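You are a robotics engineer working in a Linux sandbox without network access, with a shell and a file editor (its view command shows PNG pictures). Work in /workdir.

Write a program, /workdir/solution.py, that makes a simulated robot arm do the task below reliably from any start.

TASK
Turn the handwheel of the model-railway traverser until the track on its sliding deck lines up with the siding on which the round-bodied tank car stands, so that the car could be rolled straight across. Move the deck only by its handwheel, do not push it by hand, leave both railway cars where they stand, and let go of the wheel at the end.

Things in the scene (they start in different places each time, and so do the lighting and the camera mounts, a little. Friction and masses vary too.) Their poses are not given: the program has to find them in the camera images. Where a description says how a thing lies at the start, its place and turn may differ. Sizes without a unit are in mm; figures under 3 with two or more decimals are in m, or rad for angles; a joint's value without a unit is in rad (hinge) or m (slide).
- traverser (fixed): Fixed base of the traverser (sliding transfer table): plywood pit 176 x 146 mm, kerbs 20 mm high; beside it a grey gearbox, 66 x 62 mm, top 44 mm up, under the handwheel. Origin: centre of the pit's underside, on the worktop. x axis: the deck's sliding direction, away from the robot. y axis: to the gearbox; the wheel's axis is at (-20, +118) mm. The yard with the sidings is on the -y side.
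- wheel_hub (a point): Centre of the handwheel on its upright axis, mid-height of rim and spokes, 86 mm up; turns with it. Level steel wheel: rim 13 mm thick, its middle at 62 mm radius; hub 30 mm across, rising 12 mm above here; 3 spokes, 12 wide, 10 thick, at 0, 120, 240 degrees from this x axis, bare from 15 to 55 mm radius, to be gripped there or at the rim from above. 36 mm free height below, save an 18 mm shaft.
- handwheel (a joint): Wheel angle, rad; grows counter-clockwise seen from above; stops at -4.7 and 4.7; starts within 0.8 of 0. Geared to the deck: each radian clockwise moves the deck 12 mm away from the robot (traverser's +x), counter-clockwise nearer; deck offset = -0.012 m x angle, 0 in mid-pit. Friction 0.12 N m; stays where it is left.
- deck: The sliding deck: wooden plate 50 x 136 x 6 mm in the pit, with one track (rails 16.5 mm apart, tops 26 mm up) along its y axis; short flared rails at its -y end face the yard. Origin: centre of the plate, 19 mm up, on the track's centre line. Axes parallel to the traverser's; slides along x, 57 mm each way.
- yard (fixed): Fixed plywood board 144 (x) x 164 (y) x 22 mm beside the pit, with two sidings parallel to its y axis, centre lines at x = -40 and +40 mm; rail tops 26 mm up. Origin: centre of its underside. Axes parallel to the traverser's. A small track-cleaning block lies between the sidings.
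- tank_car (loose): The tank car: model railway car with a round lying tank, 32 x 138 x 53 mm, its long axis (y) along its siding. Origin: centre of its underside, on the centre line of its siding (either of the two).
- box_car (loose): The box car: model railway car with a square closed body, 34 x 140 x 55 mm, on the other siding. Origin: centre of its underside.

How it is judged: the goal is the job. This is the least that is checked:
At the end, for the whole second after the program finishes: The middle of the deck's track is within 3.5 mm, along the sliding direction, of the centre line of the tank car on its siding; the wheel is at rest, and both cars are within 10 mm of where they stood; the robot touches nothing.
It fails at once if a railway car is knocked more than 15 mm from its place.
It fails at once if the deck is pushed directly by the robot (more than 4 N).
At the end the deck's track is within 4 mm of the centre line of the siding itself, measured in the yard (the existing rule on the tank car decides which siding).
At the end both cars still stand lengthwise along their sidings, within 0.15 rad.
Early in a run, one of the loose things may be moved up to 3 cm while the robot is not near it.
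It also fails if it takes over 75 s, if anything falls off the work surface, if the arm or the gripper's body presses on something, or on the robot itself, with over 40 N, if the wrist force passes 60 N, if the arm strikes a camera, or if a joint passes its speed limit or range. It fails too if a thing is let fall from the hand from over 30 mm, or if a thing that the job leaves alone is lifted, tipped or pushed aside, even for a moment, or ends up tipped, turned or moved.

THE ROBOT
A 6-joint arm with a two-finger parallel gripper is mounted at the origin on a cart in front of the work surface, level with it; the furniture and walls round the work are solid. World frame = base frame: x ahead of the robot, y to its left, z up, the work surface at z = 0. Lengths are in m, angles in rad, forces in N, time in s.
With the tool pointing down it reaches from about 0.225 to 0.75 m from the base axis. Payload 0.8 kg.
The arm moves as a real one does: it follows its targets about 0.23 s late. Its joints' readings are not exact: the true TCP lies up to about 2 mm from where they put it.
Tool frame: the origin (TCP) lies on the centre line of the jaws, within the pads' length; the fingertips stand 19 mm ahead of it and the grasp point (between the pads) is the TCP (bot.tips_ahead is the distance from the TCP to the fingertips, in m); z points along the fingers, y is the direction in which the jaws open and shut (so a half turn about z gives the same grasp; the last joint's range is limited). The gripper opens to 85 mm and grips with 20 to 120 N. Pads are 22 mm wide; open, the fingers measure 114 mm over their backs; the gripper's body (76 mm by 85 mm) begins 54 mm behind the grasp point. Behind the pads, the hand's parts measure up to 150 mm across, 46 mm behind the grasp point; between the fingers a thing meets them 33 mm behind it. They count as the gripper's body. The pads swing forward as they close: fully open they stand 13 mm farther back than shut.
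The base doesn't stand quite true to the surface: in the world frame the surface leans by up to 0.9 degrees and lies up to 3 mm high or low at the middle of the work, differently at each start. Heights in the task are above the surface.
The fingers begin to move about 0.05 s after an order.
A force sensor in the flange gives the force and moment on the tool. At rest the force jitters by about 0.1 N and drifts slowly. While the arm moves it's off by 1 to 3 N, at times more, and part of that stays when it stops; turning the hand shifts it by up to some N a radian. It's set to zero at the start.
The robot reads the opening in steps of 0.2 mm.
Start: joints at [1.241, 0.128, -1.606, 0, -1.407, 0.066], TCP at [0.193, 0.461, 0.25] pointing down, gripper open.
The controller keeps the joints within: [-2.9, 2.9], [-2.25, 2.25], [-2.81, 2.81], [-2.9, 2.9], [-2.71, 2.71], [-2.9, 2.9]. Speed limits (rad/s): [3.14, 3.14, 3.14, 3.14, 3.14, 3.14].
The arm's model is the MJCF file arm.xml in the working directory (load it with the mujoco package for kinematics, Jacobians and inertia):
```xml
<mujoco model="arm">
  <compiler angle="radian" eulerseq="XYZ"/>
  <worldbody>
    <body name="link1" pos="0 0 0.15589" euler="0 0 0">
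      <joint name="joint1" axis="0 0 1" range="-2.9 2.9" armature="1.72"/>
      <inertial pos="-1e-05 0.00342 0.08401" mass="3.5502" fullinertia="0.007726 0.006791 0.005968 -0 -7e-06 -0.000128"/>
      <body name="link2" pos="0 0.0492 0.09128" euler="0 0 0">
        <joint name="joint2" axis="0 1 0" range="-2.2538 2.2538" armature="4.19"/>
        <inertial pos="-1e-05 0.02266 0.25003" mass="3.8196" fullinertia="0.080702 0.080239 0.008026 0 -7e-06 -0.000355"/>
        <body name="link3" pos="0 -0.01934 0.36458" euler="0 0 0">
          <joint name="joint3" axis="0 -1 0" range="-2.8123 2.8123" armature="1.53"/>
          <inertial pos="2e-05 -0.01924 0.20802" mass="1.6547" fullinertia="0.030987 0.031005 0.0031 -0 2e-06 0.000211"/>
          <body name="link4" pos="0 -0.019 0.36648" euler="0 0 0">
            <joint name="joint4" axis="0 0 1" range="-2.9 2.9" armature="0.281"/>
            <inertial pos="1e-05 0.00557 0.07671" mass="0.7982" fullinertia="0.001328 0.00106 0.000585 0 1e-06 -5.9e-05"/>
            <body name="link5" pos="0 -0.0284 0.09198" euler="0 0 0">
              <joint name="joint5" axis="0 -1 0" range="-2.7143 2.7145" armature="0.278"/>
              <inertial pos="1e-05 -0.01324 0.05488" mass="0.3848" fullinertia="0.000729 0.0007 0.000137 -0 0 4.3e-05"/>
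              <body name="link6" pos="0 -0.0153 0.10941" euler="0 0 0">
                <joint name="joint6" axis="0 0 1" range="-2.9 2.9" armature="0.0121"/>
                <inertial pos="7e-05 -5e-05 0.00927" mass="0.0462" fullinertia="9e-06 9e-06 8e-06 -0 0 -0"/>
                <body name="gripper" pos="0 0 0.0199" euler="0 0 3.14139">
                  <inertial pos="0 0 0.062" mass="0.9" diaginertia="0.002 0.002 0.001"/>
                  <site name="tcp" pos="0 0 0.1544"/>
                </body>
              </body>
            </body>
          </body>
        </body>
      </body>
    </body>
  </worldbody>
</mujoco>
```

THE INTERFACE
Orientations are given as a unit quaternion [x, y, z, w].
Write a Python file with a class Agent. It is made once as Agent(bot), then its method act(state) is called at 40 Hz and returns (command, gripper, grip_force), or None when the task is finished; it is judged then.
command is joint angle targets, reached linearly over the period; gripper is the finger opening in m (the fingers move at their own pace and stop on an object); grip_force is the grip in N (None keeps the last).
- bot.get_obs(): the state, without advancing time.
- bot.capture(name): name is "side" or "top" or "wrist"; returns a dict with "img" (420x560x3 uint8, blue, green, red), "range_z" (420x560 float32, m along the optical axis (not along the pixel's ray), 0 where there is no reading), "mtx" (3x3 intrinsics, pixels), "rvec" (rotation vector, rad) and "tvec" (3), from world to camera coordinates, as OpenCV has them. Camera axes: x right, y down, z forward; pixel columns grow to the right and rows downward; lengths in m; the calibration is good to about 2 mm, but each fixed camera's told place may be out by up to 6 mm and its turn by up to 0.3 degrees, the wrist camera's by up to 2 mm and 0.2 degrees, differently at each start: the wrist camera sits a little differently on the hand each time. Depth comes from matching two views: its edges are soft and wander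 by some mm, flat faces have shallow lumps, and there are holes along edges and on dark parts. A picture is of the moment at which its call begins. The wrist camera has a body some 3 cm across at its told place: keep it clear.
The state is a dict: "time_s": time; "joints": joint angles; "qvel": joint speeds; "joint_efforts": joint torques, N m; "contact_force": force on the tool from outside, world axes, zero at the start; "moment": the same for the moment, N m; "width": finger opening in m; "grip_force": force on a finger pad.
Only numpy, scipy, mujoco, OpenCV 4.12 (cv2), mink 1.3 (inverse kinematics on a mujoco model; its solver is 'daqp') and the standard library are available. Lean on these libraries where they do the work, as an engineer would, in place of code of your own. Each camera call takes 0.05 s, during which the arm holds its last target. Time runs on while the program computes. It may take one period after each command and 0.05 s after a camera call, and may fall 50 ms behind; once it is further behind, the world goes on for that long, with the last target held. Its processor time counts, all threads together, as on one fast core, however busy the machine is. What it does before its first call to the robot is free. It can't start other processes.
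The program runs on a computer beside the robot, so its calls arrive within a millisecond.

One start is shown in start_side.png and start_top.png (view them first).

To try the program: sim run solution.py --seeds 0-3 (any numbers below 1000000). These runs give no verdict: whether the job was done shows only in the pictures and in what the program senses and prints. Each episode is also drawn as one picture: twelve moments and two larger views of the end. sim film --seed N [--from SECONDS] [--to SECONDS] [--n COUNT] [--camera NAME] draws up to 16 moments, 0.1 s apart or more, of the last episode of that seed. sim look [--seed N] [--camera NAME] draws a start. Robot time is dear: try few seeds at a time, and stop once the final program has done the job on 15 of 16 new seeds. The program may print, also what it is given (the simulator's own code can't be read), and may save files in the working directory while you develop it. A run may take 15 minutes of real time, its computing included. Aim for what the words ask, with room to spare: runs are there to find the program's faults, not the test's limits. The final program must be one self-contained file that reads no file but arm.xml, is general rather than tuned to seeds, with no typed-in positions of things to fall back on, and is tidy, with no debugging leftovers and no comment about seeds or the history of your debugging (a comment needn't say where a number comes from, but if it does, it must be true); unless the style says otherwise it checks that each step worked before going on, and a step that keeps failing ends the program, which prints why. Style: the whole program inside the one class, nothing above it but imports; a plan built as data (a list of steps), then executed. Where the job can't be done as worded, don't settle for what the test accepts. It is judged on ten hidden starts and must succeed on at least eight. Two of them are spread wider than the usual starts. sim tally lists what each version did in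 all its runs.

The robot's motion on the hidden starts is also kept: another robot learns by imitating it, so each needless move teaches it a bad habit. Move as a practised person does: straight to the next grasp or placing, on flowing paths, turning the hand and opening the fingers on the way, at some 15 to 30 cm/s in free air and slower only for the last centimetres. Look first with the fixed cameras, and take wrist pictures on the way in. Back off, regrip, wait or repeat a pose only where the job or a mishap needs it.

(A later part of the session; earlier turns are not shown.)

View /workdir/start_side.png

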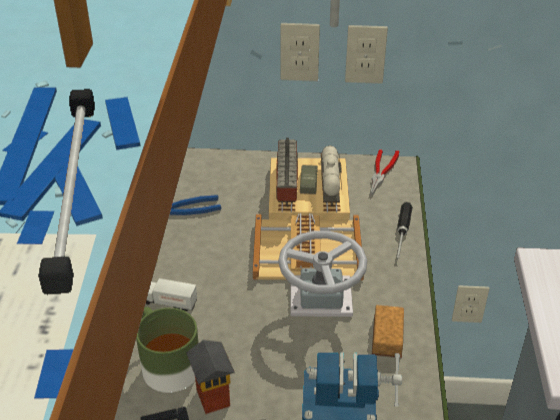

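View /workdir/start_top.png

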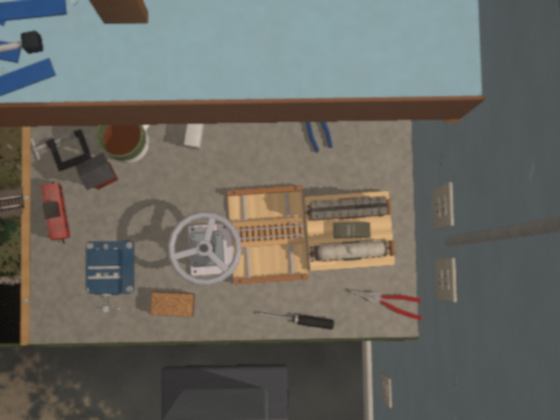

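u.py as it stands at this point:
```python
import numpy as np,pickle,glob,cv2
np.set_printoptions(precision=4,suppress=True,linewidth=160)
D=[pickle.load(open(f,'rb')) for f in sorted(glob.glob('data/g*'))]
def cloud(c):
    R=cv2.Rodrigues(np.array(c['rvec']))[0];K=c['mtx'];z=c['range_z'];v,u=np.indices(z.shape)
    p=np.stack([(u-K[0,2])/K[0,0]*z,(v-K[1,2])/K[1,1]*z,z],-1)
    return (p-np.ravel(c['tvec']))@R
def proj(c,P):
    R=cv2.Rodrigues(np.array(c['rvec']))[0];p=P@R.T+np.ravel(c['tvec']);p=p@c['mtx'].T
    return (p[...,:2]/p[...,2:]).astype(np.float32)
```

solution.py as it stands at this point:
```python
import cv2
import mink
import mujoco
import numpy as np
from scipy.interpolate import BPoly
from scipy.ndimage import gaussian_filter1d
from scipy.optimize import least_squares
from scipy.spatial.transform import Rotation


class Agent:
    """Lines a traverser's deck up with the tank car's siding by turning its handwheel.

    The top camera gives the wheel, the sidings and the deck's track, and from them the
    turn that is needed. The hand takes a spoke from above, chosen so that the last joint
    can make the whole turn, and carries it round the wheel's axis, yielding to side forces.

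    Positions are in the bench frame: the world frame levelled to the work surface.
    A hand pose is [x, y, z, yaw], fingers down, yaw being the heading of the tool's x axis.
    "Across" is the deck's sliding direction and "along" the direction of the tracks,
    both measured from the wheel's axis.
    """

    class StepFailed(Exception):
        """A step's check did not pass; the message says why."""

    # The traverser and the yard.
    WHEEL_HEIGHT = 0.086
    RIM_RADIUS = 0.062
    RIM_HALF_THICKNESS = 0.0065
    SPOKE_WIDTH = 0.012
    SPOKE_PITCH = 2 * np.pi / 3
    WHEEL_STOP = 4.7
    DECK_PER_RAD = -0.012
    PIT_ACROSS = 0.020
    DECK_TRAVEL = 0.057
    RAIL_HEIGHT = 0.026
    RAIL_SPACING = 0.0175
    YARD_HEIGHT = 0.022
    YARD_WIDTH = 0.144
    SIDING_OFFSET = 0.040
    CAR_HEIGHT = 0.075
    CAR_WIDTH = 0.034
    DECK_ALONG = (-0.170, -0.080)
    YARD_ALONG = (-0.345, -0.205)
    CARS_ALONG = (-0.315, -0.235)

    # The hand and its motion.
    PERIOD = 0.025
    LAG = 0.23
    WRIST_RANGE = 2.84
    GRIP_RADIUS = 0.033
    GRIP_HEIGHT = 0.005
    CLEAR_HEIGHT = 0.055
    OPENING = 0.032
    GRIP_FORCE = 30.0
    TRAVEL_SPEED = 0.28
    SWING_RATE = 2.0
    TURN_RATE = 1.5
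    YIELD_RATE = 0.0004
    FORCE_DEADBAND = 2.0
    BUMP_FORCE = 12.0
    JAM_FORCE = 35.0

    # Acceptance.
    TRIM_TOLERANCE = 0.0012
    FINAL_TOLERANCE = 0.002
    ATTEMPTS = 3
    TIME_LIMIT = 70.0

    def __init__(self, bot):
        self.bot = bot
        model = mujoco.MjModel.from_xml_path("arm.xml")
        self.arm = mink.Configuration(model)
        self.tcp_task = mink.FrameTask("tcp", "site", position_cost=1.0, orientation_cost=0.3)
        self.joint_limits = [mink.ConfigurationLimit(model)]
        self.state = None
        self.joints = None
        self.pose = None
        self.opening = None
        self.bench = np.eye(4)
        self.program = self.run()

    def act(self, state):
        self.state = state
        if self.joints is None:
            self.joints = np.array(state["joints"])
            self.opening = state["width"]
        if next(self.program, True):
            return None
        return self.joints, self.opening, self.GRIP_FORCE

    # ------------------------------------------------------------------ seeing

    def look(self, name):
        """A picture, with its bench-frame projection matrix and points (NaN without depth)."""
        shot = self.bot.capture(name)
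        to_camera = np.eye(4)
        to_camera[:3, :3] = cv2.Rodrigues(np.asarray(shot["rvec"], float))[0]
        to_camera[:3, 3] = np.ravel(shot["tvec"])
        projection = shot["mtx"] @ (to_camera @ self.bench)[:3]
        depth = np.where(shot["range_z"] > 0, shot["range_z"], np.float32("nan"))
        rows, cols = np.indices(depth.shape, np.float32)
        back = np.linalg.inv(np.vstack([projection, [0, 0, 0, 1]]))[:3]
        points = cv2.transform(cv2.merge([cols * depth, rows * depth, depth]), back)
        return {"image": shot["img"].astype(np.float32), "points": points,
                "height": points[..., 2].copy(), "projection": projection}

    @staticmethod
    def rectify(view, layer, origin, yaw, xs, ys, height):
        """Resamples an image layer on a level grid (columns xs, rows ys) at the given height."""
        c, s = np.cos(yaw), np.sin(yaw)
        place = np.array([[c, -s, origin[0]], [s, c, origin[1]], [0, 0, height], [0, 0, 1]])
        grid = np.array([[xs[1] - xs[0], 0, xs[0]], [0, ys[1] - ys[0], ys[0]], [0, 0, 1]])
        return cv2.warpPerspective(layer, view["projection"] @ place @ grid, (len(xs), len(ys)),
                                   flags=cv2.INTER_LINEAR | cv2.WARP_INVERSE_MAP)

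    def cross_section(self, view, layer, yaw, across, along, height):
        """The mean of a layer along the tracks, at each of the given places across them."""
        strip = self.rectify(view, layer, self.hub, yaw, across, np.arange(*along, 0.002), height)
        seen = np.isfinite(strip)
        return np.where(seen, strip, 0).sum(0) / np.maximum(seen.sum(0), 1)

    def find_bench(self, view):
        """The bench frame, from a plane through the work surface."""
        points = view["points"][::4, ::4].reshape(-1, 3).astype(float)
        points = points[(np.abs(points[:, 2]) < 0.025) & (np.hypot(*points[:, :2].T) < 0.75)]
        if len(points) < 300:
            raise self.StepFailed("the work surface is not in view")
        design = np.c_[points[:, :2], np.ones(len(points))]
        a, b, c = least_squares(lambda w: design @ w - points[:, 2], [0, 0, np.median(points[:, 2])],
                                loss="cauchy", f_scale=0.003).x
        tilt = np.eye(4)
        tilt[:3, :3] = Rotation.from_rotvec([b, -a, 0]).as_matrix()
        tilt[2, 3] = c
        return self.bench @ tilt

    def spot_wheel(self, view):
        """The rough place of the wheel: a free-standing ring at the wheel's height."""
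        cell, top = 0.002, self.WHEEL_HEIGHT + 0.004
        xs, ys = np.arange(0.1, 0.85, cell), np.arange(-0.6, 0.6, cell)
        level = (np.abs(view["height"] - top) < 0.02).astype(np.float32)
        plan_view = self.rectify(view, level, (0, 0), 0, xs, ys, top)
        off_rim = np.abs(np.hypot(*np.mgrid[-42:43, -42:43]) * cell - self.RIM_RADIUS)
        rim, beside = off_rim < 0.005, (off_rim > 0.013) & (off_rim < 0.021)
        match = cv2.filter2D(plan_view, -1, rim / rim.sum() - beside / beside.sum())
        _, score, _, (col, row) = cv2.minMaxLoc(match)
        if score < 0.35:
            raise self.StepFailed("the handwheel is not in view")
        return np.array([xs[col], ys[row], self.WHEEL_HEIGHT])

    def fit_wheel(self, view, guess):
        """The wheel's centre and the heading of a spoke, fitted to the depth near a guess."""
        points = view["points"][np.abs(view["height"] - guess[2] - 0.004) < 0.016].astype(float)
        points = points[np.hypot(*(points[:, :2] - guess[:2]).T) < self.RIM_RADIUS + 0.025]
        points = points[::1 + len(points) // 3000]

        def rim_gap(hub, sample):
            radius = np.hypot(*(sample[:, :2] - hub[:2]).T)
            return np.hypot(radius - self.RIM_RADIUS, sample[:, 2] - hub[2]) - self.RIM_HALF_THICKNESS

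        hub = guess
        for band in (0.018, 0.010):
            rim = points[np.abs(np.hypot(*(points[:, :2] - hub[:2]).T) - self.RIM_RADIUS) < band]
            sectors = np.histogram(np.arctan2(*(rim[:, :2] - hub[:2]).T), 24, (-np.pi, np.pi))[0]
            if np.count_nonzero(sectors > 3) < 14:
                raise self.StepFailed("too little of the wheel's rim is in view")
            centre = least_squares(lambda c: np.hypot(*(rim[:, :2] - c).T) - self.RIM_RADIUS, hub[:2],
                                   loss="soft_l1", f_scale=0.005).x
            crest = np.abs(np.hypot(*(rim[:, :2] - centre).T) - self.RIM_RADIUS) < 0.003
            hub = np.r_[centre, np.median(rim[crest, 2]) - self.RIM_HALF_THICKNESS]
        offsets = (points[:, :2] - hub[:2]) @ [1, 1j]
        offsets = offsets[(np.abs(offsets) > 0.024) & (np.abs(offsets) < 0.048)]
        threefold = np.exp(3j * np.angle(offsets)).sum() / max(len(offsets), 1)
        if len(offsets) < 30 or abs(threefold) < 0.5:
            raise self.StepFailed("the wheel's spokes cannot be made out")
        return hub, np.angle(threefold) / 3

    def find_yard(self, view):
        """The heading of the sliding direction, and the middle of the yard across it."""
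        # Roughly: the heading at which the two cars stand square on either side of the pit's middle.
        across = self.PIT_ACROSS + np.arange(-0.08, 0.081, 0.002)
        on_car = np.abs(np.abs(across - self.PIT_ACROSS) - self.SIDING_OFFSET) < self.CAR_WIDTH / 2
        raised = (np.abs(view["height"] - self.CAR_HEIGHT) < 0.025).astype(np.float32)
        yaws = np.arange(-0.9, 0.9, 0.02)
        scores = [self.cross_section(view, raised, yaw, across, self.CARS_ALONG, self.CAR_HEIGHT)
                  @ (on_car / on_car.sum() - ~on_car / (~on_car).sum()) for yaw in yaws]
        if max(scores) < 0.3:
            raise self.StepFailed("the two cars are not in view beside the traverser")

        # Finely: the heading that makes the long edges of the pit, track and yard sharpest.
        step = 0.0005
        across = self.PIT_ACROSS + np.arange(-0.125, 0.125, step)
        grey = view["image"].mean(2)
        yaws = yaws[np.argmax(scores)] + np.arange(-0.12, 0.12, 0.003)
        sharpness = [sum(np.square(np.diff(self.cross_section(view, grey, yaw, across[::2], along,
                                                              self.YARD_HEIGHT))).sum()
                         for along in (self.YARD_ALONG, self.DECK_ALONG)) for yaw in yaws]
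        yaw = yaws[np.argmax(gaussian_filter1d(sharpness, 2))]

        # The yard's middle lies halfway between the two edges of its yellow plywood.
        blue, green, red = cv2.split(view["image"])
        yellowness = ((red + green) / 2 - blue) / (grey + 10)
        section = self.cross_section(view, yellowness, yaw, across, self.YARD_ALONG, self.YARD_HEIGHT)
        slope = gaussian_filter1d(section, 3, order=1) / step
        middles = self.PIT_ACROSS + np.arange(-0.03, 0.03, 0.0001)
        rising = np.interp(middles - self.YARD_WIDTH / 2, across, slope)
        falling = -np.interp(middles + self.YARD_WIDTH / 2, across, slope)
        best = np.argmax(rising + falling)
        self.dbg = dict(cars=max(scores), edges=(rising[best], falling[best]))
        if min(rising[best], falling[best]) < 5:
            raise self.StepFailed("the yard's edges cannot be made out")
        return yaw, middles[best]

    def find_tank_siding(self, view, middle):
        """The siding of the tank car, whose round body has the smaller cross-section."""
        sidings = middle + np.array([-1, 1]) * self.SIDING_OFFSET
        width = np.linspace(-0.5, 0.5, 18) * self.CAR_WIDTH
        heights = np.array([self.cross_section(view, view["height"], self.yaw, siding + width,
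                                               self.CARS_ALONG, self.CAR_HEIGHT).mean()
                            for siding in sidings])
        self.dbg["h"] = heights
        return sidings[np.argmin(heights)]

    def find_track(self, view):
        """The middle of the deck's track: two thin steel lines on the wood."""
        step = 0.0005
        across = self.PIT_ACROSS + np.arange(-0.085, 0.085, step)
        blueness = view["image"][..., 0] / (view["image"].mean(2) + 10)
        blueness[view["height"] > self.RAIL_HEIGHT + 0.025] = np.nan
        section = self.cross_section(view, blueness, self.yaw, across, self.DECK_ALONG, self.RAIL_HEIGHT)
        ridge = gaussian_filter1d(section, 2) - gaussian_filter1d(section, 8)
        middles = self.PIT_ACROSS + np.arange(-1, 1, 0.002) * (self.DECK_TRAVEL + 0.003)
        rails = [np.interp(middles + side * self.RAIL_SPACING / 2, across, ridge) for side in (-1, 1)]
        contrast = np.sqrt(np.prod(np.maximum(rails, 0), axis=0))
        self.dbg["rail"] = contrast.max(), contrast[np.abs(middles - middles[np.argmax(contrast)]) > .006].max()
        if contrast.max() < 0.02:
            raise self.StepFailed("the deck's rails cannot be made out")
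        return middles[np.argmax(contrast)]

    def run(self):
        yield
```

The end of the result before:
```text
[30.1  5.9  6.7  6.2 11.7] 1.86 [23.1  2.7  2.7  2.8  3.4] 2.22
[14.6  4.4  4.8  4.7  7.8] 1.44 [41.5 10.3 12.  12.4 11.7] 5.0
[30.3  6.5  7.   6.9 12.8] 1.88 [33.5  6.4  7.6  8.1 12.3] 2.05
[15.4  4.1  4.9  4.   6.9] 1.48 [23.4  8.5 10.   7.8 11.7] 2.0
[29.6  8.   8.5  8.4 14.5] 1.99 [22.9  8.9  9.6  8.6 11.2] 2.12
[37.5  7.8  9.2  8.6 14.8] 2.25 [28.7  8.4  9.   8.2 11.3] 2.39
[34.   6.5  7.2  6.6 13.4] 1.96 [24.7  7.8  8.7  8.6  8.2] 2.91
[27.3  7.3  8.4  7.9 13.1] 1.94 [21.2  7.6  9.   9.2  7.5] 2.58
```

```bash
cd /workdir; cat > edit.py <<'E'
import re
s=open('solution.py').read()
s=s.replace("from scipy.interpolate import BPoly\n","")
a=s.index("    def find_tank_siding");b=s.index("    def find_track")
s=s[:a]+'''    def find_tank_siding(self, views, middle):
        """The siding of the tank car, whose round top is far less bulky than a square one."""
        sidings = middle + np.array([-1, 1]) * self.SIDING_OFFSET
        bulk = np.ones(2)
        for view in views:
            points = view["points"][(view["height"] > self.CAR_WAIST) & (view["height"] < 0.11)]
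            local = (points[:, :2] - self.hub[:2]) @ [1, 1j] * np.exp(-1j * self.yaw)
            in_yard = (local.imag > self.YARD_ALONG[0]) & (local.imag < self.YARD_ALONG[1])
            for i, siding in enumerate(sidings):
                car = in_yard & (np.abs(local.real - siding) < self.CAR_WIDTH)
                bulk[i] *= 0.1 + np.sum(points[car, 2] - self.CAR_WAIST)
        print("DBG bulk", bulk.max() / bulk.min())
        if bulk.max() < 1.3 * bulk.min():
            raise self.StepFailed("the tank car cannot be told from the box car")
        return sidings[np.argmin(bulk)]

'''+s[b:]
s=s.replace("    CAR_HEIGHT = 0.075\n","    CAR_HEIGHT = 0.075\n    CAR_WAIST = 0.050\n")
s=re.sub(r' *self\.dbg.*\n','',s)
a=s.index("\n        def rim_gap");b=s.index("        hub = guess")
s=s[:a]+s[b:]
s=s.replace('''    def look(self, name):
        """A picture, with its bench-frame projection matrix and points (NaN without depth)."""
        shot = self.bot.capture(name)
''','''    def unpack(self, shot):
        """A picture, with its bench-frame projection matrix and points (NaN without depth)."""
''')
s=s.replace("WRIST_RANGE = 2.84","WRIST_RANGE = 2.9\n    WRIST_MARGIN = 0.12").replace("CLEAR_HEIGHT = 0.055","HOVER = 0.09")
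s=s.replace("        self.program = self.run()","""        self.hub = None
        self.yaw = None
        self.siding = None
        self.spoke_at_siding = None
        self.grip_offset = None
        self.tare = None
        self.program = self.run()""")
a=s.index("    def run(self)")
s=s[:a]+'''    def turn_left(self, view=None):
        """The turn of the wheel that would bring the deck's track to the siding."""
        track = self.find_track(view or self.unpack(self.bot.capture("top")))
        print("DBG t %.2f track err mm %.2f" % (self.state["time_s"], 1e3 * (track - self.siding)))
        return (self.siding - track) / self.DECK_PER_RAD

    def survey(self):
        """Finds the wheel and the tank car's siding with the fixed cameras; returns the turn needed."""
        shots = [self.bot.capture(name) for name in ("top", "side")]
        self.bench = self.find_bench(self.unpack(shots[0]))
        top, side = map(self.unpack, shots)
        self.hub, spoke = self.fit_wheel(top, self.spot_wheel(top))
        self.hub[2] = self.WHEEL_HEIGHT
        self.yaw, middle = self.find_yard(top)
        self.siding = self.find_tank_siding((top, side), middle)
        turn = self.turn_left(top)
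        self.spoke_at_siding = spoke + turn
        print("DBG hub", self.hub, "yaw", self.yaw, "mid", middle, "turn", turn)
        return turn

    # ------------------------------------------------------------------ moving

    @staticmethod
    def wrap(angle, period=2 * np.pi):
        return (angle + period / 2) % period - period / 2

    @staticmethod
    def progress(elapsed, duration):
        """The share of a move that is done: a smooth start, a steady middle and a smooth stop."""
        ramp = min(0.6, duration / 2)
        t = np.clip(elapsed, 0, duration)

        def run_up(u):
            return u - ramp / 2 if u > ramp else (u - ramp / np.pi * np.sin(np.pi * u / ramp)) / 2

        if t < duration / 2:
            return run_up(t) / (duration - ramp)
        return 1 - run_up(duration - t) / (duration - ramp)

    def hand_pose(self, joints):
        """The hand pose at the given joint angles."""
        self.arm.update(np.array(joints))
        tcp = np.linalg.solve(self.bench, self.arm.get_transform_frame_to_world("tcp", "site").as_matrix())
        return np.r_[tcp[:3, 3], np.arctan2(tcp[1, 0], tcp[0, 0])]

    def command(self, pose):
        """Sets the joint targets for a hand pose."""
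        target = np.eye(4)
        target[:3, :3] = Rotation.from_euler("xz", [np.pi, pose[3]]).as_matrix()
        target[:3, 3] = pose[:3]
        self.tcp_task.set_target(mink.SE3.from_matrix(self.bench @ target))
        self.arm.update(self.joints)
        for _ in range(2):
            step = mink.solve_ik(self.arm, [self.tcp_task], 1.0, "daqp", 1e-6, limits=self.joint_limits)
            self.arm.integrate_inplace(step, 1.0)
        if np.linalg.norm(self.tcp_task.compute_error(self.arm)) > 0.01:
            raise self.StepFailed("the arm cannot reach the pose asked of it")
        self.joints, self.pose = self.arm.q, np.array(pose)

    def clock(self):
        """Yields, once per tick, the time from the first call to the end of that tick."""
        start = self.bot.get_obs()["time_s"]
        while True:
            yield max(self.state["time_s"] - start, 0) + self.PERIOD

    def force(self):
        """The force on the tool, in the bench frame, since it was last known to be free."""
        return (self.state["contact_force"] - self.tare) @ self.bench[:3, :3]

    def give_way(self):
        """The shift of the hand, for one tick, that eases the force on it."""
        force = self.force()
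        size = np.linalg.norm(force)
        if size > self.JAM_FORCE:
            raise self.StepFailed(f"the wheel resists with {size:.0f} N")
        return force * (1 - self.FORCE_DEADBAND / max(size, self.FORCE_DEADBAND)) * self.YIELD_RATE * self.PERIOD

    def grip_pose(self, heading, yaw):
        """The hand pose that holds the spoke with the given heading."""
        reach = self.GRIP_RADIUS * np.array([np.cos(heading), np.sin(heading)])
        return np.r_[self.hub + np.r_[reach, self.GRIP_HEIGHT], yaw]

    def wrist_angle(self, pose):
        """The last joint's angle at a hand pose: it makes up for the swing of the base."""
        swing = np.arctan2(pose[1], pose[0]) - np.arctan2(self.pose[1], self.pose[0])
        return self.joints[5] + swing - (pose[3] - self.pose[3])

    # ------------------------------------------------------------------ steps

    def reach(self, heading, yaw):
        """Sweeps over the wheel and down astride a spoke, correcting the aim by the wrist camera."""
        start, aim = self.pose, self.grip_pose(heading, yaw)
        down = np.array([0, 0, -self.HOVER, 0])
        sweep = aim - down - start
        arrive = 0.6 + max(np.linalg.norm(sweep[:3]) / self.TRAVEL_SPEED, abs(sweep[3]) / self.SWING_RATE)
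        moves = [(0, arrive, sweep), (arrive - 0.3, 1.3, down)]
        self.opening, self.tare = self.OPENING, None
        for t in self.clock():
            if self.tare is None and t > arrive - 0.1:
                self.tare = self.state["contact_force"]
                shot = self.bot.capture("wrist")
                self.log.append(("wrist", shot, self.bench, self.hub))
                view = self.unpack(shot)
                old = self.hub
                self.hub, spoke = self.fit_wheel(view, self.hub)
                slip = self.wrap(spoke - heading, self.SPOKE_PITCH)
                self.spoke_at_siding += slip
                print("DBG wrist", np.round((self.hub - old) * 1e3, 1), round(slip, 3))
                self.log.append(("fit", self.hub, spoke))
                moves.append((t + 0.05, 0.45, self.grip_pose(heading + slip, yaw + slip) - aim))
            elif self.tare is not None and self.force()[2] > self.BUMP_FORCE:
                raise self.StepFailed("the fingers struck something on the way down")
            self.command(start + sum(self.progress(t - begin, span) * shift for begin, span, shift in moves))
            yield
            if t > arrive + 1.0:
                gap = np.linalg.norm(self.hand_pose(self.state["joints"])[:3] - self.pose[:3])
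                if gap < 0.003:
                    return
                if t > arrive + 2.5:
                    raise self.StepFailed("the hand did not get down to the spoke")

    def grip(self):
        """Closes on the spoke and checks that it is a spoke's width that is held."""
        self.tare = self.state["contact_force"]
        self.opening = 0.0
        for t in self.clock():
            self.command(self.pose + np.r_[self.give_way(), 0])
            yield
            held = self.state["grip_force"] > self.GRIP_FORCE / 2
            if held and abs(self.state["width"] - self.SPOKE_WIDTH) < 0.003:
                return
            if t > 1.5:
                raise self.StepFailed(f"no spoke in the grip (opening {1e3 * self.state['width']:.1f} mm)")

    def turn(self, angle):
        """Carries the spoke round the wheel's axis, and waits for the arm to catch up."""
        if abs(self.joints[5] - angle) > self.WRIST_RANGE + 0.15:
            raise self.StepFailed("the wrist has no room for the turn")
        duration, done = 0.6 + abs(angle) / self.TURN_RATE, 0.0
        for t in self.clock():
            step = angle * self.progress(t, duration) - done
            done += step
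            spoke = Rotation.from_euler("z", step).apply(self.pose[:3] - self.hub)
            self.command(np.r_[self.hub + spoke + self.give_way(), self.pose[3] + step])
            yield
            if abs(self.state["width"] - self.SPOKE_WIDTH) > 0.005:
                raise self.StepFailed("the spoke slipped in the grip")
            if t > duration:
                if abs(self.state["joints"][5] - self.joints[5]) < 0.015:
                    return
                if t > duration + 1.5:
                    raise self.StepFailed("the wheel did not follow the turn")

    def trim(self):
        """Checks the track against the siding while the wheel is still held; corrects it if off."""
        for _ in range(self.ATTEMPTS):
            angle = self.turn_left()
            if abs(angle * self.DECK_PER_RAD) < self.TRIM_TOLERANCE:
                return
            yield from self.turn(angle)
        raise self.StepFailed("the deck does not follow the wheel")

    def release(self):
        """Opens the fingers and lifts the hand clear of the wheel."""
        self.opening = self.OPENING
        for t in self.clock():
            if self.state["width"] > self.OPENING - 0.012 or t > 1.0:
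                break
            yield
        start = self.pose
        rise = max(self.hub[2] + self.GRIP_HEIGHT + self.HOVER - start[2], 0)
        for t in self.clock():
            self.command(start + [0, 0, rise * self.progress(t, 0.8), 0])
            yield
            if t > 0.8 + self.LAG:
                break
        if self.hand_pose(self.state["joints"])[2] < self.pose[2] - 0.02 or self.state["grip_force"] > 2:
            raise self.StepFailed("the hand did not come clear of the wheel")

    def verify(self):
        """Checks that the track still lines up now that the wheel is free."""
        error = abs(self.turn_left() * self.DECK_PER_RAD)
        if error > self.FINAL_TOLERANCE:
            raise self.StepFailed(f"the track stands {1e3 * error:.1f} mm off the siding")
        print(f"Done: the track is seen {1e3 * error:.1f} mm from the tank car's siding.")
        yield

    # ------------------------------------------------------------------ the plan

    def choose_grip(self, turn, last_yaw):
        """The spoke's heading, hand yaw and stroke that go farthest, for the least twist of the hand."""
        limit, options = self.WRIST_RANGE - self.WRIST_MARGIN, []
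        for heading in self.spoke_at_siding - turn + self.SPOKE_PITCH * np.arange(3):
            for yaw in last_yaw + self.wrap(heading - last_yaw, np.pi) + np.pi * np.arange(-2, 3):
                if abs(self.wrist_angle(self.grip_pose(heading, yaw))) < limit:
                    wrist = self.wrist_angle(self.grip_pose(heading + turn, yaw + turn))
                    short = np.clip(wrist, -limit, limit) - wrist
                    options.append((abs(short), abs(yaw - last_yaw), heading, yaw, turn - short))
        return min(options)[2:]

    def make_plan(self, turn):
        """The steps, as (step, arguments), for a turn; it is split only if the wrist cannot make it in one."""
        plan, yaw = [], self.pose[3]
        while abs(turn * self.DECK_PER_RAD) > self.TRIM_TOLERANCE:
            heading, yaw, stroke = self.choose_grip(turn, yaw)
            plan += [(self.reach, (heading, yaw)), (self.grip, ()), (self.turn, (stroke,))]
            turn, yaw = turn - stroke, yaw + stroke
            if turn == 0:
                plan.append((self.trim, ()))
            plan.append((self.release, ()))
        return plan + [(self.verify, ())]

    def run(self):
        """Plans and executes; after a failed step lets go, looks again and plans anew."""
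        for _ in range(self.ATTEMPTS):
            try:
                turn = self.survey() if self.spoke_at_siding is None else self.turn_left()
                self.pose = self.hand_pose(self.joints)
                for step, arguments in self.make_plan(turn):
                    print("DBG", step.__name__, arguments, self.state["time_s"], self.joints[5])
                    self.log.append(("step", step.__name__, self.state["time_s"]))
                    yield from step(*arguments)
                return
            except self.StepFailed as failure:
                print(f"Step failed: {failure}.")
            try:
                yield from self.release() if self.pose is not None else [None]
            except self.StepFailed as failure:
                print(f"Stopping: {failure}.")
                return
        print(f"Stopping: the job is not done after {self.ATTEMPTS} attempts.")
'''
s=s.replace("        self.grip_offset = None\n","        self.log = []\n")
s=s.replace('''        if next(self.program, True):
''','''        self.log.append(("s", state, self.joints, self.pose))
        if next(self.program, True):
            import pickle, time
            self.log.append(("top", self.bot.capture("top"), self.bot.capture("side"), self.bot.capture("wrist"), self.bench, self.hub, self.yaw, self.siding))
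            pickle.dump(self.log, open("/workdir/data/r%.4f.pkl" % self.yaw, "wb"))
''')
open('solution.py','w').write(s)
E
python3 edit.py; sim run solution.py --seeds 0-1
```

```text
seed 0: ran (10.6 s, 0.05 s of it while the program computed)
  peaks (forces smoothed over 0.04 s; joint_speed as a share of its limit): {'wrist_N': 17.59, 'joint_speed': 0.45}
  printed:
    DBG bulk 7.431018315213
    DBG t 0.00 track err mm -36.26
    DBG hub [0.54742913 0.041754   0.086     ] yaw -0.14899999999999924 mid 0.02249999999999981 turn -3.021666666666645
    DBG reach (np.float64(1.3771442875638678), np.float64(1.3771442875638678)) 0.0 0.0658972462903889
    DBG wrist [-4.2  0.7 -3.3] -0.045
    DBG grip () 3.75 -1.1485337655548766
    DBG turn (np.float64(-3.021666666666645),) 3.95 -1.1485337655548764
    DBG trim () 6.775 1.7429061266480153
    DBG t 6.78 track err mm 3.82
    DBG t 7.85 track err mm 0.34
    DBG release () 7.85 1.421808361896979
    DBG verify () 9.075 1.422231284995358
    DBG t 9.07 track err mm 0.34
    Done: the track is seen 0.3 mm from the tank car's siding.
seed 1: ran (10.87 s)
  peaks (forces smoothed over 0.04 s; joint_speed as a share of its limit): {'wrist_N': 12.28, 'joint_speed': 0.5}
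  printed:
    DBG bulk 4.349480652367772
    DBG t 0.00 track err mm 47.22
    DBG hub [0.4648818  0.03591235 0.086     ] yaw 0.138000000000001 mid 0.01649999999999984 turn 3.9350000000000183
    DBG reach (np.float64(1.9104592422577222), np.float64(-1.2311334113320709)) 0.0 0.06590089124063048
    DBG wrist [ 3.9 -5.   2. ] -0.039
    DBG grip () 3.5 1.4698830343378575
    DBG turn (np.float64(3.9350000000000183),) 3.7 1.4698830343378575
    DBG trim () 7.125 -2.570495630991783
    DBG t 7.12 track err mm -2.82
    DBG t 8.12 track err mm -0.78
    DBG release () 8.125 -2.351256072480598
    DBG verify () 9.35 -2.351090139284616
    DBG t 9.35 track err mm -0.66
    Done: the track is seen 0.7 mm from the tank car's siding.
seed 0 drawn, picture: /workdir/pics/film_10_0.png
seed 1 drawn, picture: /workdir/pics/film_10_1.png
2 run
```

```bash
cd /workdir; cat > l.py <<'E'
from u import *
import sys
from solution import Agent
a=Agent(None)
L=pickle.load(open(sys.argv[1],'rb'));a.bench=L[-1][4]
i=0;on=False
for e in L:
    if e[0]=='step': print(e); on=e[1]!='reach'
    if e[0]=='s':
        i+=1
        if e[3] is not None and i%4==0 and e[1]['time_s']>2.4:
            s=e[1];p=a.hand_pose(s['joints']);print('%.2f'%s['time_s'],np.round(np.r_[(e[3][:3]-L[-1][5])*1e3,e[3][3]],2),np.round(np.r_[(p[:3]-L[-1][5])*1e3,p[3]],2),np.round(s['contact_force'],1),np.round(s['moment'],2),round(s['width']*1e3,1),round(s['grip_force']))
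E
cat > w.py <<'E'
from u import *
from solution import Agent
import sys
a=Agent(None);rows=[]
for f in sys.argv[1:]:
    L=pickle.load(open(f,'rb'));a.bench=L[-1][4]
    w=[e for e in L if e[0]=='wrist'][0];fit=[e for e in L if e[0]=='fit'][0]
    v=a.unpack(w[1]);xs=np.arange(-.084,.084,.0004)
    im=a.rectify(v,w[1]['img'],fit[1],fit[2],xs,xs,fit[1][2]+.003)
    for r in(.0555,.0685,.015):cv2.circle(im,(210,210),int(r/.0004),(0,0,255))
    for k in range(3):cv2.line(im,(210,210),(int(210+150*np.cos(k*2.0944)),int(210+150*np.sin(k*2.0944))),(0,255,0))
    h=a.rectify(v,np.nan_to_num(v['height']),fit[1],fit[2],xs,xs,fit[1][2]+.003)
    h=cv2.applyColorMap(np.clip((h-.06)/.045*255,0,255).astype(np.uint8),cv2.COLORMAP_TURBO)
    rows.append(np.hstack([w[1]['img'],im,h,L[-1][3]['img']]))
    print(f,fit[1],(np.linalg.inv(a.bench)@a.find_bench(v)@np.r_[fit[1][:2],0,1])[2])
cv2.imwrite('pics/w.png',np.vstack(rows))
E
ls data; python3 l.py data/r-0.1490.pkl; python3 w.py data/r*
```

View /workdir/pics/w.png

View /workdir/pics/film_10_0.png

```text
g1799216617311_890.pkl
g1799216617477_889.pkl
g1799216617668_888.pkl
g1799216617690_892.pkl
g1799216630311_928.pkl
g1799216630652_931.pkl
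g1799216631242_925.pkl
g1799216631685_934.pkl
r-0.1490.pkl
r0.1380.pkl
('step', 'reach', 0.0)
2.42 [ 5.56 37.08 99.05  1.37] [-21.59  66.46 103.94   1.36] [-2.   0.4 -0.8] [-0.01  0.06  0.01] 32.0 0
2.52 [ 9.58 32.74 97.13  1.38] [ -8.57  52.08 101.58   1.36] [-2.9 -0.1  0.1] [-0.01  0.05  0.  ] 32.0 0
2.67 [10.52 31.71 90.04  1.38] [ 3.21 38.9  98.58  1.37] [-1.9  0.7 -0.2] [0.   0.05 0.  ] 32.0 0
2.77 [10.   31.78 80.76  1.37] [ 6.72 35.16 95.45  1.37] [-1.9  0.6 -0.4] [0.01 0.08 0.01] 32.0 0
2.88 [ 8.86 31.93 68.04  1.35] [ 9.22 33.74 89.93  1.37] [-1.7  0.1  0.5] [0.01 0.06 0.  ] 32.0 0
2.98 [ 7.97 32.04 54.26  1.34] [ 9.59 33.12 80.73  1.36] [-1.8  0.3  0.5] [0.01 0.06 0.  ] 32.0 0
3.08 [ 7.79 32.07 41.19  1.33] [ 8.86 32.8  68.71  1.35] [-1.9  1.1  0.8] [0.   0.07 0.  ] 32.0 0
3.17 [ 7.79 32.07 28.81  1.33] [ 8.29 32.58 55.93  1.34] [-2.3  0.2 -0.2] [0.01 0.07 0.01] 32.0 0
3.27 [ 7.79 32.07 18.34  1.33] [ 8.07 32.42 43.3   1.34] [-1.7  0.4  0.7] [0.02 0.07 0.01] 32.0 0
3.38 [ 7.79 32.07 10.87  1.33] [ 7.94 32.3  31.52  1.34] [-2.2 -0.1 -0.2] [0.01 0.06 0.01] 32.0 0
3.48 [ 7.79 32.07  6.68  1.33] [ 7.82 32.19 21.56  1.33] [-1.8  0.5 -0.2] [ 0.01  0.07 -0.  ] 32.0 0
3.58 [ 7.79 32.07  5.16  1.33] [ 7.75 32.11 14.22  1.33] [-1.8  0.1 -0.3] [0.01 0.07 0.01] 32.0 0
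3.67 [ 7.79 32.07  5.    1.33] [ 7.77 32.07  9.65  1.33] [-2.2  0.5 -0. ] [0.02 0.07 0.  ] 32.0 0
('step', 'grip', 3.75)
3.77 [ 7.79 32.07  5.    1.33] [ 7.84 32.06  7.32  1.33] [-1.8  0.1  0.2] [-0.    0.06  0.01] 32.0 0
3.88 [ 7.79 32.07  5.    1.33] [ 7.93 32.07  6.26  1.33] [-1.7  0.1  0.1] [0.01 0.06 0.01] 22.3 0
('step', 'turn', 3.95)
3.98 [ 7.76 32.07  5.09  1.33] [ 7.68 32.16  5.89  1.33] [-3.7  1.2  8.2] [ 0.22  0.48 -0.18] 11.3 31
4.08 [ 7.89 32.04  5.35  1.33] [ 7.67 32.17  5.9   1.33] [-4.4  0.8  8. ] [ 0.08  0.53 -0.17] 11.3 31
4.17 [ 8.77 31.8   5.61  1.3 ] [ 7.67 32.17  5.9   1.33] [-4.3  0.8  8. ] [ 0.07  0.52 -0.09] 11.3 31
4.28 [10.76 31.16  5.85  1.23] [ 7.85 32.12  5.92  1.32] [-2.2  0.3  4.7] [0.01 0.23 0.11] 11.3 31
4.38 [13.9  29.87  5.94  1.13] [ 9.06 31.81  5.92  1.28] [-3.2  0.5  4.3] [-0.05  0.35  0.09] 11.3 31
4.47 [17.75 27.75  6.03  0.99] [11.13 31.13  5.93  1.21] [-0.9  1.2  2.2] [0.01 0.16 0.12] 11.3 31
4.58 [21.68 24.82  6.06  0.85] [14.1  29.9   5.93  1.12] [0.5 0.8 1.1] [ 0.06 -0.01  0.14] 11.3 31
4.67 [25.22 21.3   6.09  0.7 ] [17.66 27.96  5.93  1.  ] [ 2.4 -0.3  1. ] [ 0.09 -0.17  0.14] 11.3 31
4.78 [28.23 17.26  6.13  0.55] [21.36 25.29  5.92  0.86] [ 3.7 -1.2  0.8] [ 0.05 -0.33  0.16] 11.3 30
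4.88 [30.68 12.79  6.14  0.4 ] [24.86 21.94  5.92  0.72] [ 6.3 -1.7 -0.2] [ 0.   -0.46  0.15] 11.3 30
4.97 [32.52  7.98  6.16  0.25] [27.93 18.01  5.91  0.57] [ 7.8 -3.  -0.5] [-0.09 -0.55  0.14] 11.3 30
5.08 [33.68  2.89  6.16  0.1 ] [30.43 13.61  5.91  0.42] [ 8.7 -4.5 -1.2] [-0.16 -0.58  0.12] 11.3 30
5.17 [34.03 -2.36  6.14 -0.05] [32.27  8.85  5.91  0.27] [ 8.8 -6.6 -0.7] [-0.2  -0.55  0.1 ] 11.3 30
5.28 [33.67 -7.69  6.16 -0.2 ] [33.37  3.85  5.9   0.12] [ 9.4 -7.1 -0.1] [-0.21 -0.5   0.07] 11.3 30
5.38 [ 32.52 -12.91   6.18  -0.35] [33.73 -1.26  5.9  -0.03] [ 8.6 -7.   0.7] [-0.19 -0.29  0.03] 11.3 31
5.47 [ 30.51 -17.91   6.25  -0.5 ] [33.33 -6.36  5.88 -0.18] [ 6.1 -8.5  3.8] [-0.12  0.14  0.01] 11.3 31
5.58 [ 27.74 -22.6    6.4   -0.65] [ 32.14 -11.33   5.89  -0.33] [ 6.8 -9.3  3.2] [-0.08 -0.05 -0.02] 11.3 31
5.67 [ 24.32 -26.85   6.53  -0.8 ] [ 30.23 -16.07   5.9   -0.48] [  7.4 -10.4   3.3] [-0.06 -0.01 -0.04] 11.3 31
5.78 [ 20.32 -30.61   6.66  -0.95] [ 27.63 -20.47   5.91  -0.63] [  6.7 -12.2   2.3] [ 0.01 -0.03 -0.06] 11.3 31
5.88 [ 15.79 -33.76   6.75  -1.1 ] [ 24.4  -24.44   5.93  -0.78] [  6.5 -12.8   2. ] [ 0.09 -0.07 -0.08] 11.3 31
5.97 [ 10.83 -36.21   6.84  -1.25] [ 20.61 -27.87   5.95  -0.93] [  6.1 -12.8   1.7] [ 0.2  -0.12 -0.1 ] 11.3 31
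6.08 [  5.71 -37.86   6.91  -1.4 ] [ 16.35 -30.7    5.97  -1.08] [  5.1 -11.8   0.3] [ 0.3  -0.19 -0.12] 11.3 30
6.17 [  1.18 -38.73   6.93  -1.52] [ 11.78 -32.83   5.99  -1.22] [  4.2 -13.1   0.5] [ 0.41 -0.3  -0.15] 11.3 30
6.28 [ -2.12 -39.15   6.93  -1.62] [  7.28 -34.19   6.02  -1.36] [  3.8 -12.4  -1.6] [ 0.57 -0.44 -0.17] 11.3 30
6.38 [ -3.97 -39.45   6.9   -1.67] [  3.32 -34.86   6.03  -1.48] [  4.9 -11.8  -2.9] [ 0.73 -0.56 -0.19] 11.3 30
6.47 [ -4.55 -39.77   6.81  -1.69] [  0.31 -35.05   6.04  -1.57] [  3.5 -10.5  -2.5] [ 0.93 -0.6  -0.19] 11.3 30
6.58 [ -4.48 -40.14   6.73  -1.69] [ -1.64 -35.04   6.05  -1.62] [ 3.  -9.8 -2.7] [ 1.12 -0.61 -0.17] 11.3 30
6.67 [ -4.32 -40.48   6.67  -1.69] [ -2.68 -34.99   6.05  -1.66] [ 2.6 -8.6 -1.8] [ 1.29 -0.5  -0.14] 11.3 30
6.78 [ -4.18 -40.76   6.64  -1.69] [ -3.18 -34.96   6.04  -1.67] [ 1.6 -8.1 -1.3] [ 1.43 -0.38 -0.11] 11.3 30
('step', 'trim', 6.775)
6.92 [ -3.94 -41.02   6.65  -1.69] [ -3.41 -34.95   6.03  -1.68] [ 0.1 -6.6  0.2] [ 1.59 -0.13 -0.05] 11.3 30
7.03 [ -2.91 -41.31   6.68  -1.66] [ -3.43 -34.95   6.03  -1.68] [-0.  -6.5  0.5] [ 1.67 -0.07 -0.06] 11.3 30
7.12 [ -0.67 -41.6    6.72  -1.61] [ -3.4  -34.96   6.03  -1.67] [-0.5 -5.9  0.7] [ 1.75 -0.04 -0.28] 11.3 30
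7.22 [  2.46 -41.7    6.74  -1.53] [ -2.47 -35.05   6.03  -1.65] [ 0.1 -5.5 -0.3] [ 1.81 -0.04 -0.29] 11.3 30
7.33 [  5.63 -41.57   6.75  -1.46] [ -0.78 -35.12   6.02  -1.6 ] [-0.7 -5.2  0.8] [ 1.85  0.21 -0.27] 11.3 31
7.42 [  7.96 -41.34   6.81  -1.4 ] [  1.36 -35.09   6.    -1.54] [-3.1 -4.7  2.1] [ 1.89  0.51 -0.23] 11.3 31
7.53 [  9.05 -41.25   6.91  -1.38] [  3.46 -34.94   5.98  -1.48] [-3.5 -4.3  3.6] [ 1.94  0.77 -0.2 ] 11.3 31
7.62 [  9.22 -41.33   7.03  -1.37] [  5.09 -34.73   5.98  -1.43] [-4.7 -3.8  3.5] [ 2.03  0.96 -0.18] 11.3 31
7.72 [  9.13 -41.46   7.16  -1.37] [  6.08 -34.57   5.97  -1.4 ] [-4.9 -3.3  3.8] [ 2.1   1.02 -0.19] 11.3 31
7.83 [  9.06 -41.56   7.28  -1.37] [  6.58 -34.48   5.98  -1.38] [-4.2 -3.2  3.5] [ 2.12  0.98 -0.21] 11.3 31
('step', 'release', 7.85)
7.97 [  9.04 -41.58   7.31  -1.37] [  7.07 -35.43   6.01  -1.37] [  0.9 -17.5  -0.7] [-0.52 -0.02 -0.19] 13.7 0
8.07 [  9.04 -41.58   7.45  -1.37] [  8.35 -40.55   6.65  -1.37] [  2.1 -18.1  -0.4] [-0.46  0.03 -0.18] 28.2 2
8.18 [  9.04 -41.58  10.86  -1.37] [  8.19 -39.96   6.43  -1.37] [  0.6 -13.6  -1.3] [ 0.31  0.2  -0.18] 31.9 5
8.28 [  9.04 -41.58  21.82  -1.37] [  8.05 -39.95   6.75  -1.37] [  2.8 -12.8  -6.3] [ 0.53 -0.19 -0.2 ] 31.9 4
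8.38 [  9.04 -41.58  40.33  -1.37] [  7.83 -39.97  10.87  -1.37] [  2.6 -15.2  -5.4] [ 0.24 -0.26 -0.23] 32.0 3
8.47 [  9.04 -41.58  61.98  -1.37] [  8.   -41.19  22.46  -1.37] [  1.3 -19.6  -0.7] [-0.66 -0.06 -0.18] 32.0 0
8.57 [  9.04 -41.58  80.49  -1.37] [  9.24 -42.58  40.29  -1.37] [  2.3 -19.9  -1.6] [-0.67 -0.07 -0.19] 32.0 0
8.68 [  9.04 -41.58  91.45  -1.37] [  9.82 -42.73  58.72  -1.37] [  2.6 -20.1  -0.8] [-0.67 -0.08 -0.19] 32.0 0
8.78 [  9.04 -41.58  94.86  -1.37] [ 10.06 -42.73  74.53  -1.37] [  3.8 -19.5   0.1] [-0.66 -0.07 -0.19] 32.0 0
8.88 [  9.04 -41.58  95.    -1.37] [  9.93 -42.63  85.    -1.37] [  1.8 -19.4  -0.9] [-0.66 -0.06 -0.19] 32.0 0
8.97 [  9.04 -41.58  95.    -1.37] [  9.5  -42.6   90.15  -1.37] [  2.2 -20.3   0.3] [-0.69 -0.07 -0.19] 32.0 0
9.07 [  9.04 -41.58  95.    -1.37] [  9.11 -42.6   92.38  -1.37] [  1.8 -19.8  -0.2] [-0.68 -0.06 -0.19] 32.0 0
('step', 'verify', 9.075)
data/r-0.1490.pkl [0.5432 0.0424 0.0827] -0.002493167847282246
data/r0.1380.pkl [0.4688 0.0309 0.088 ] 0.003016474167496799
```

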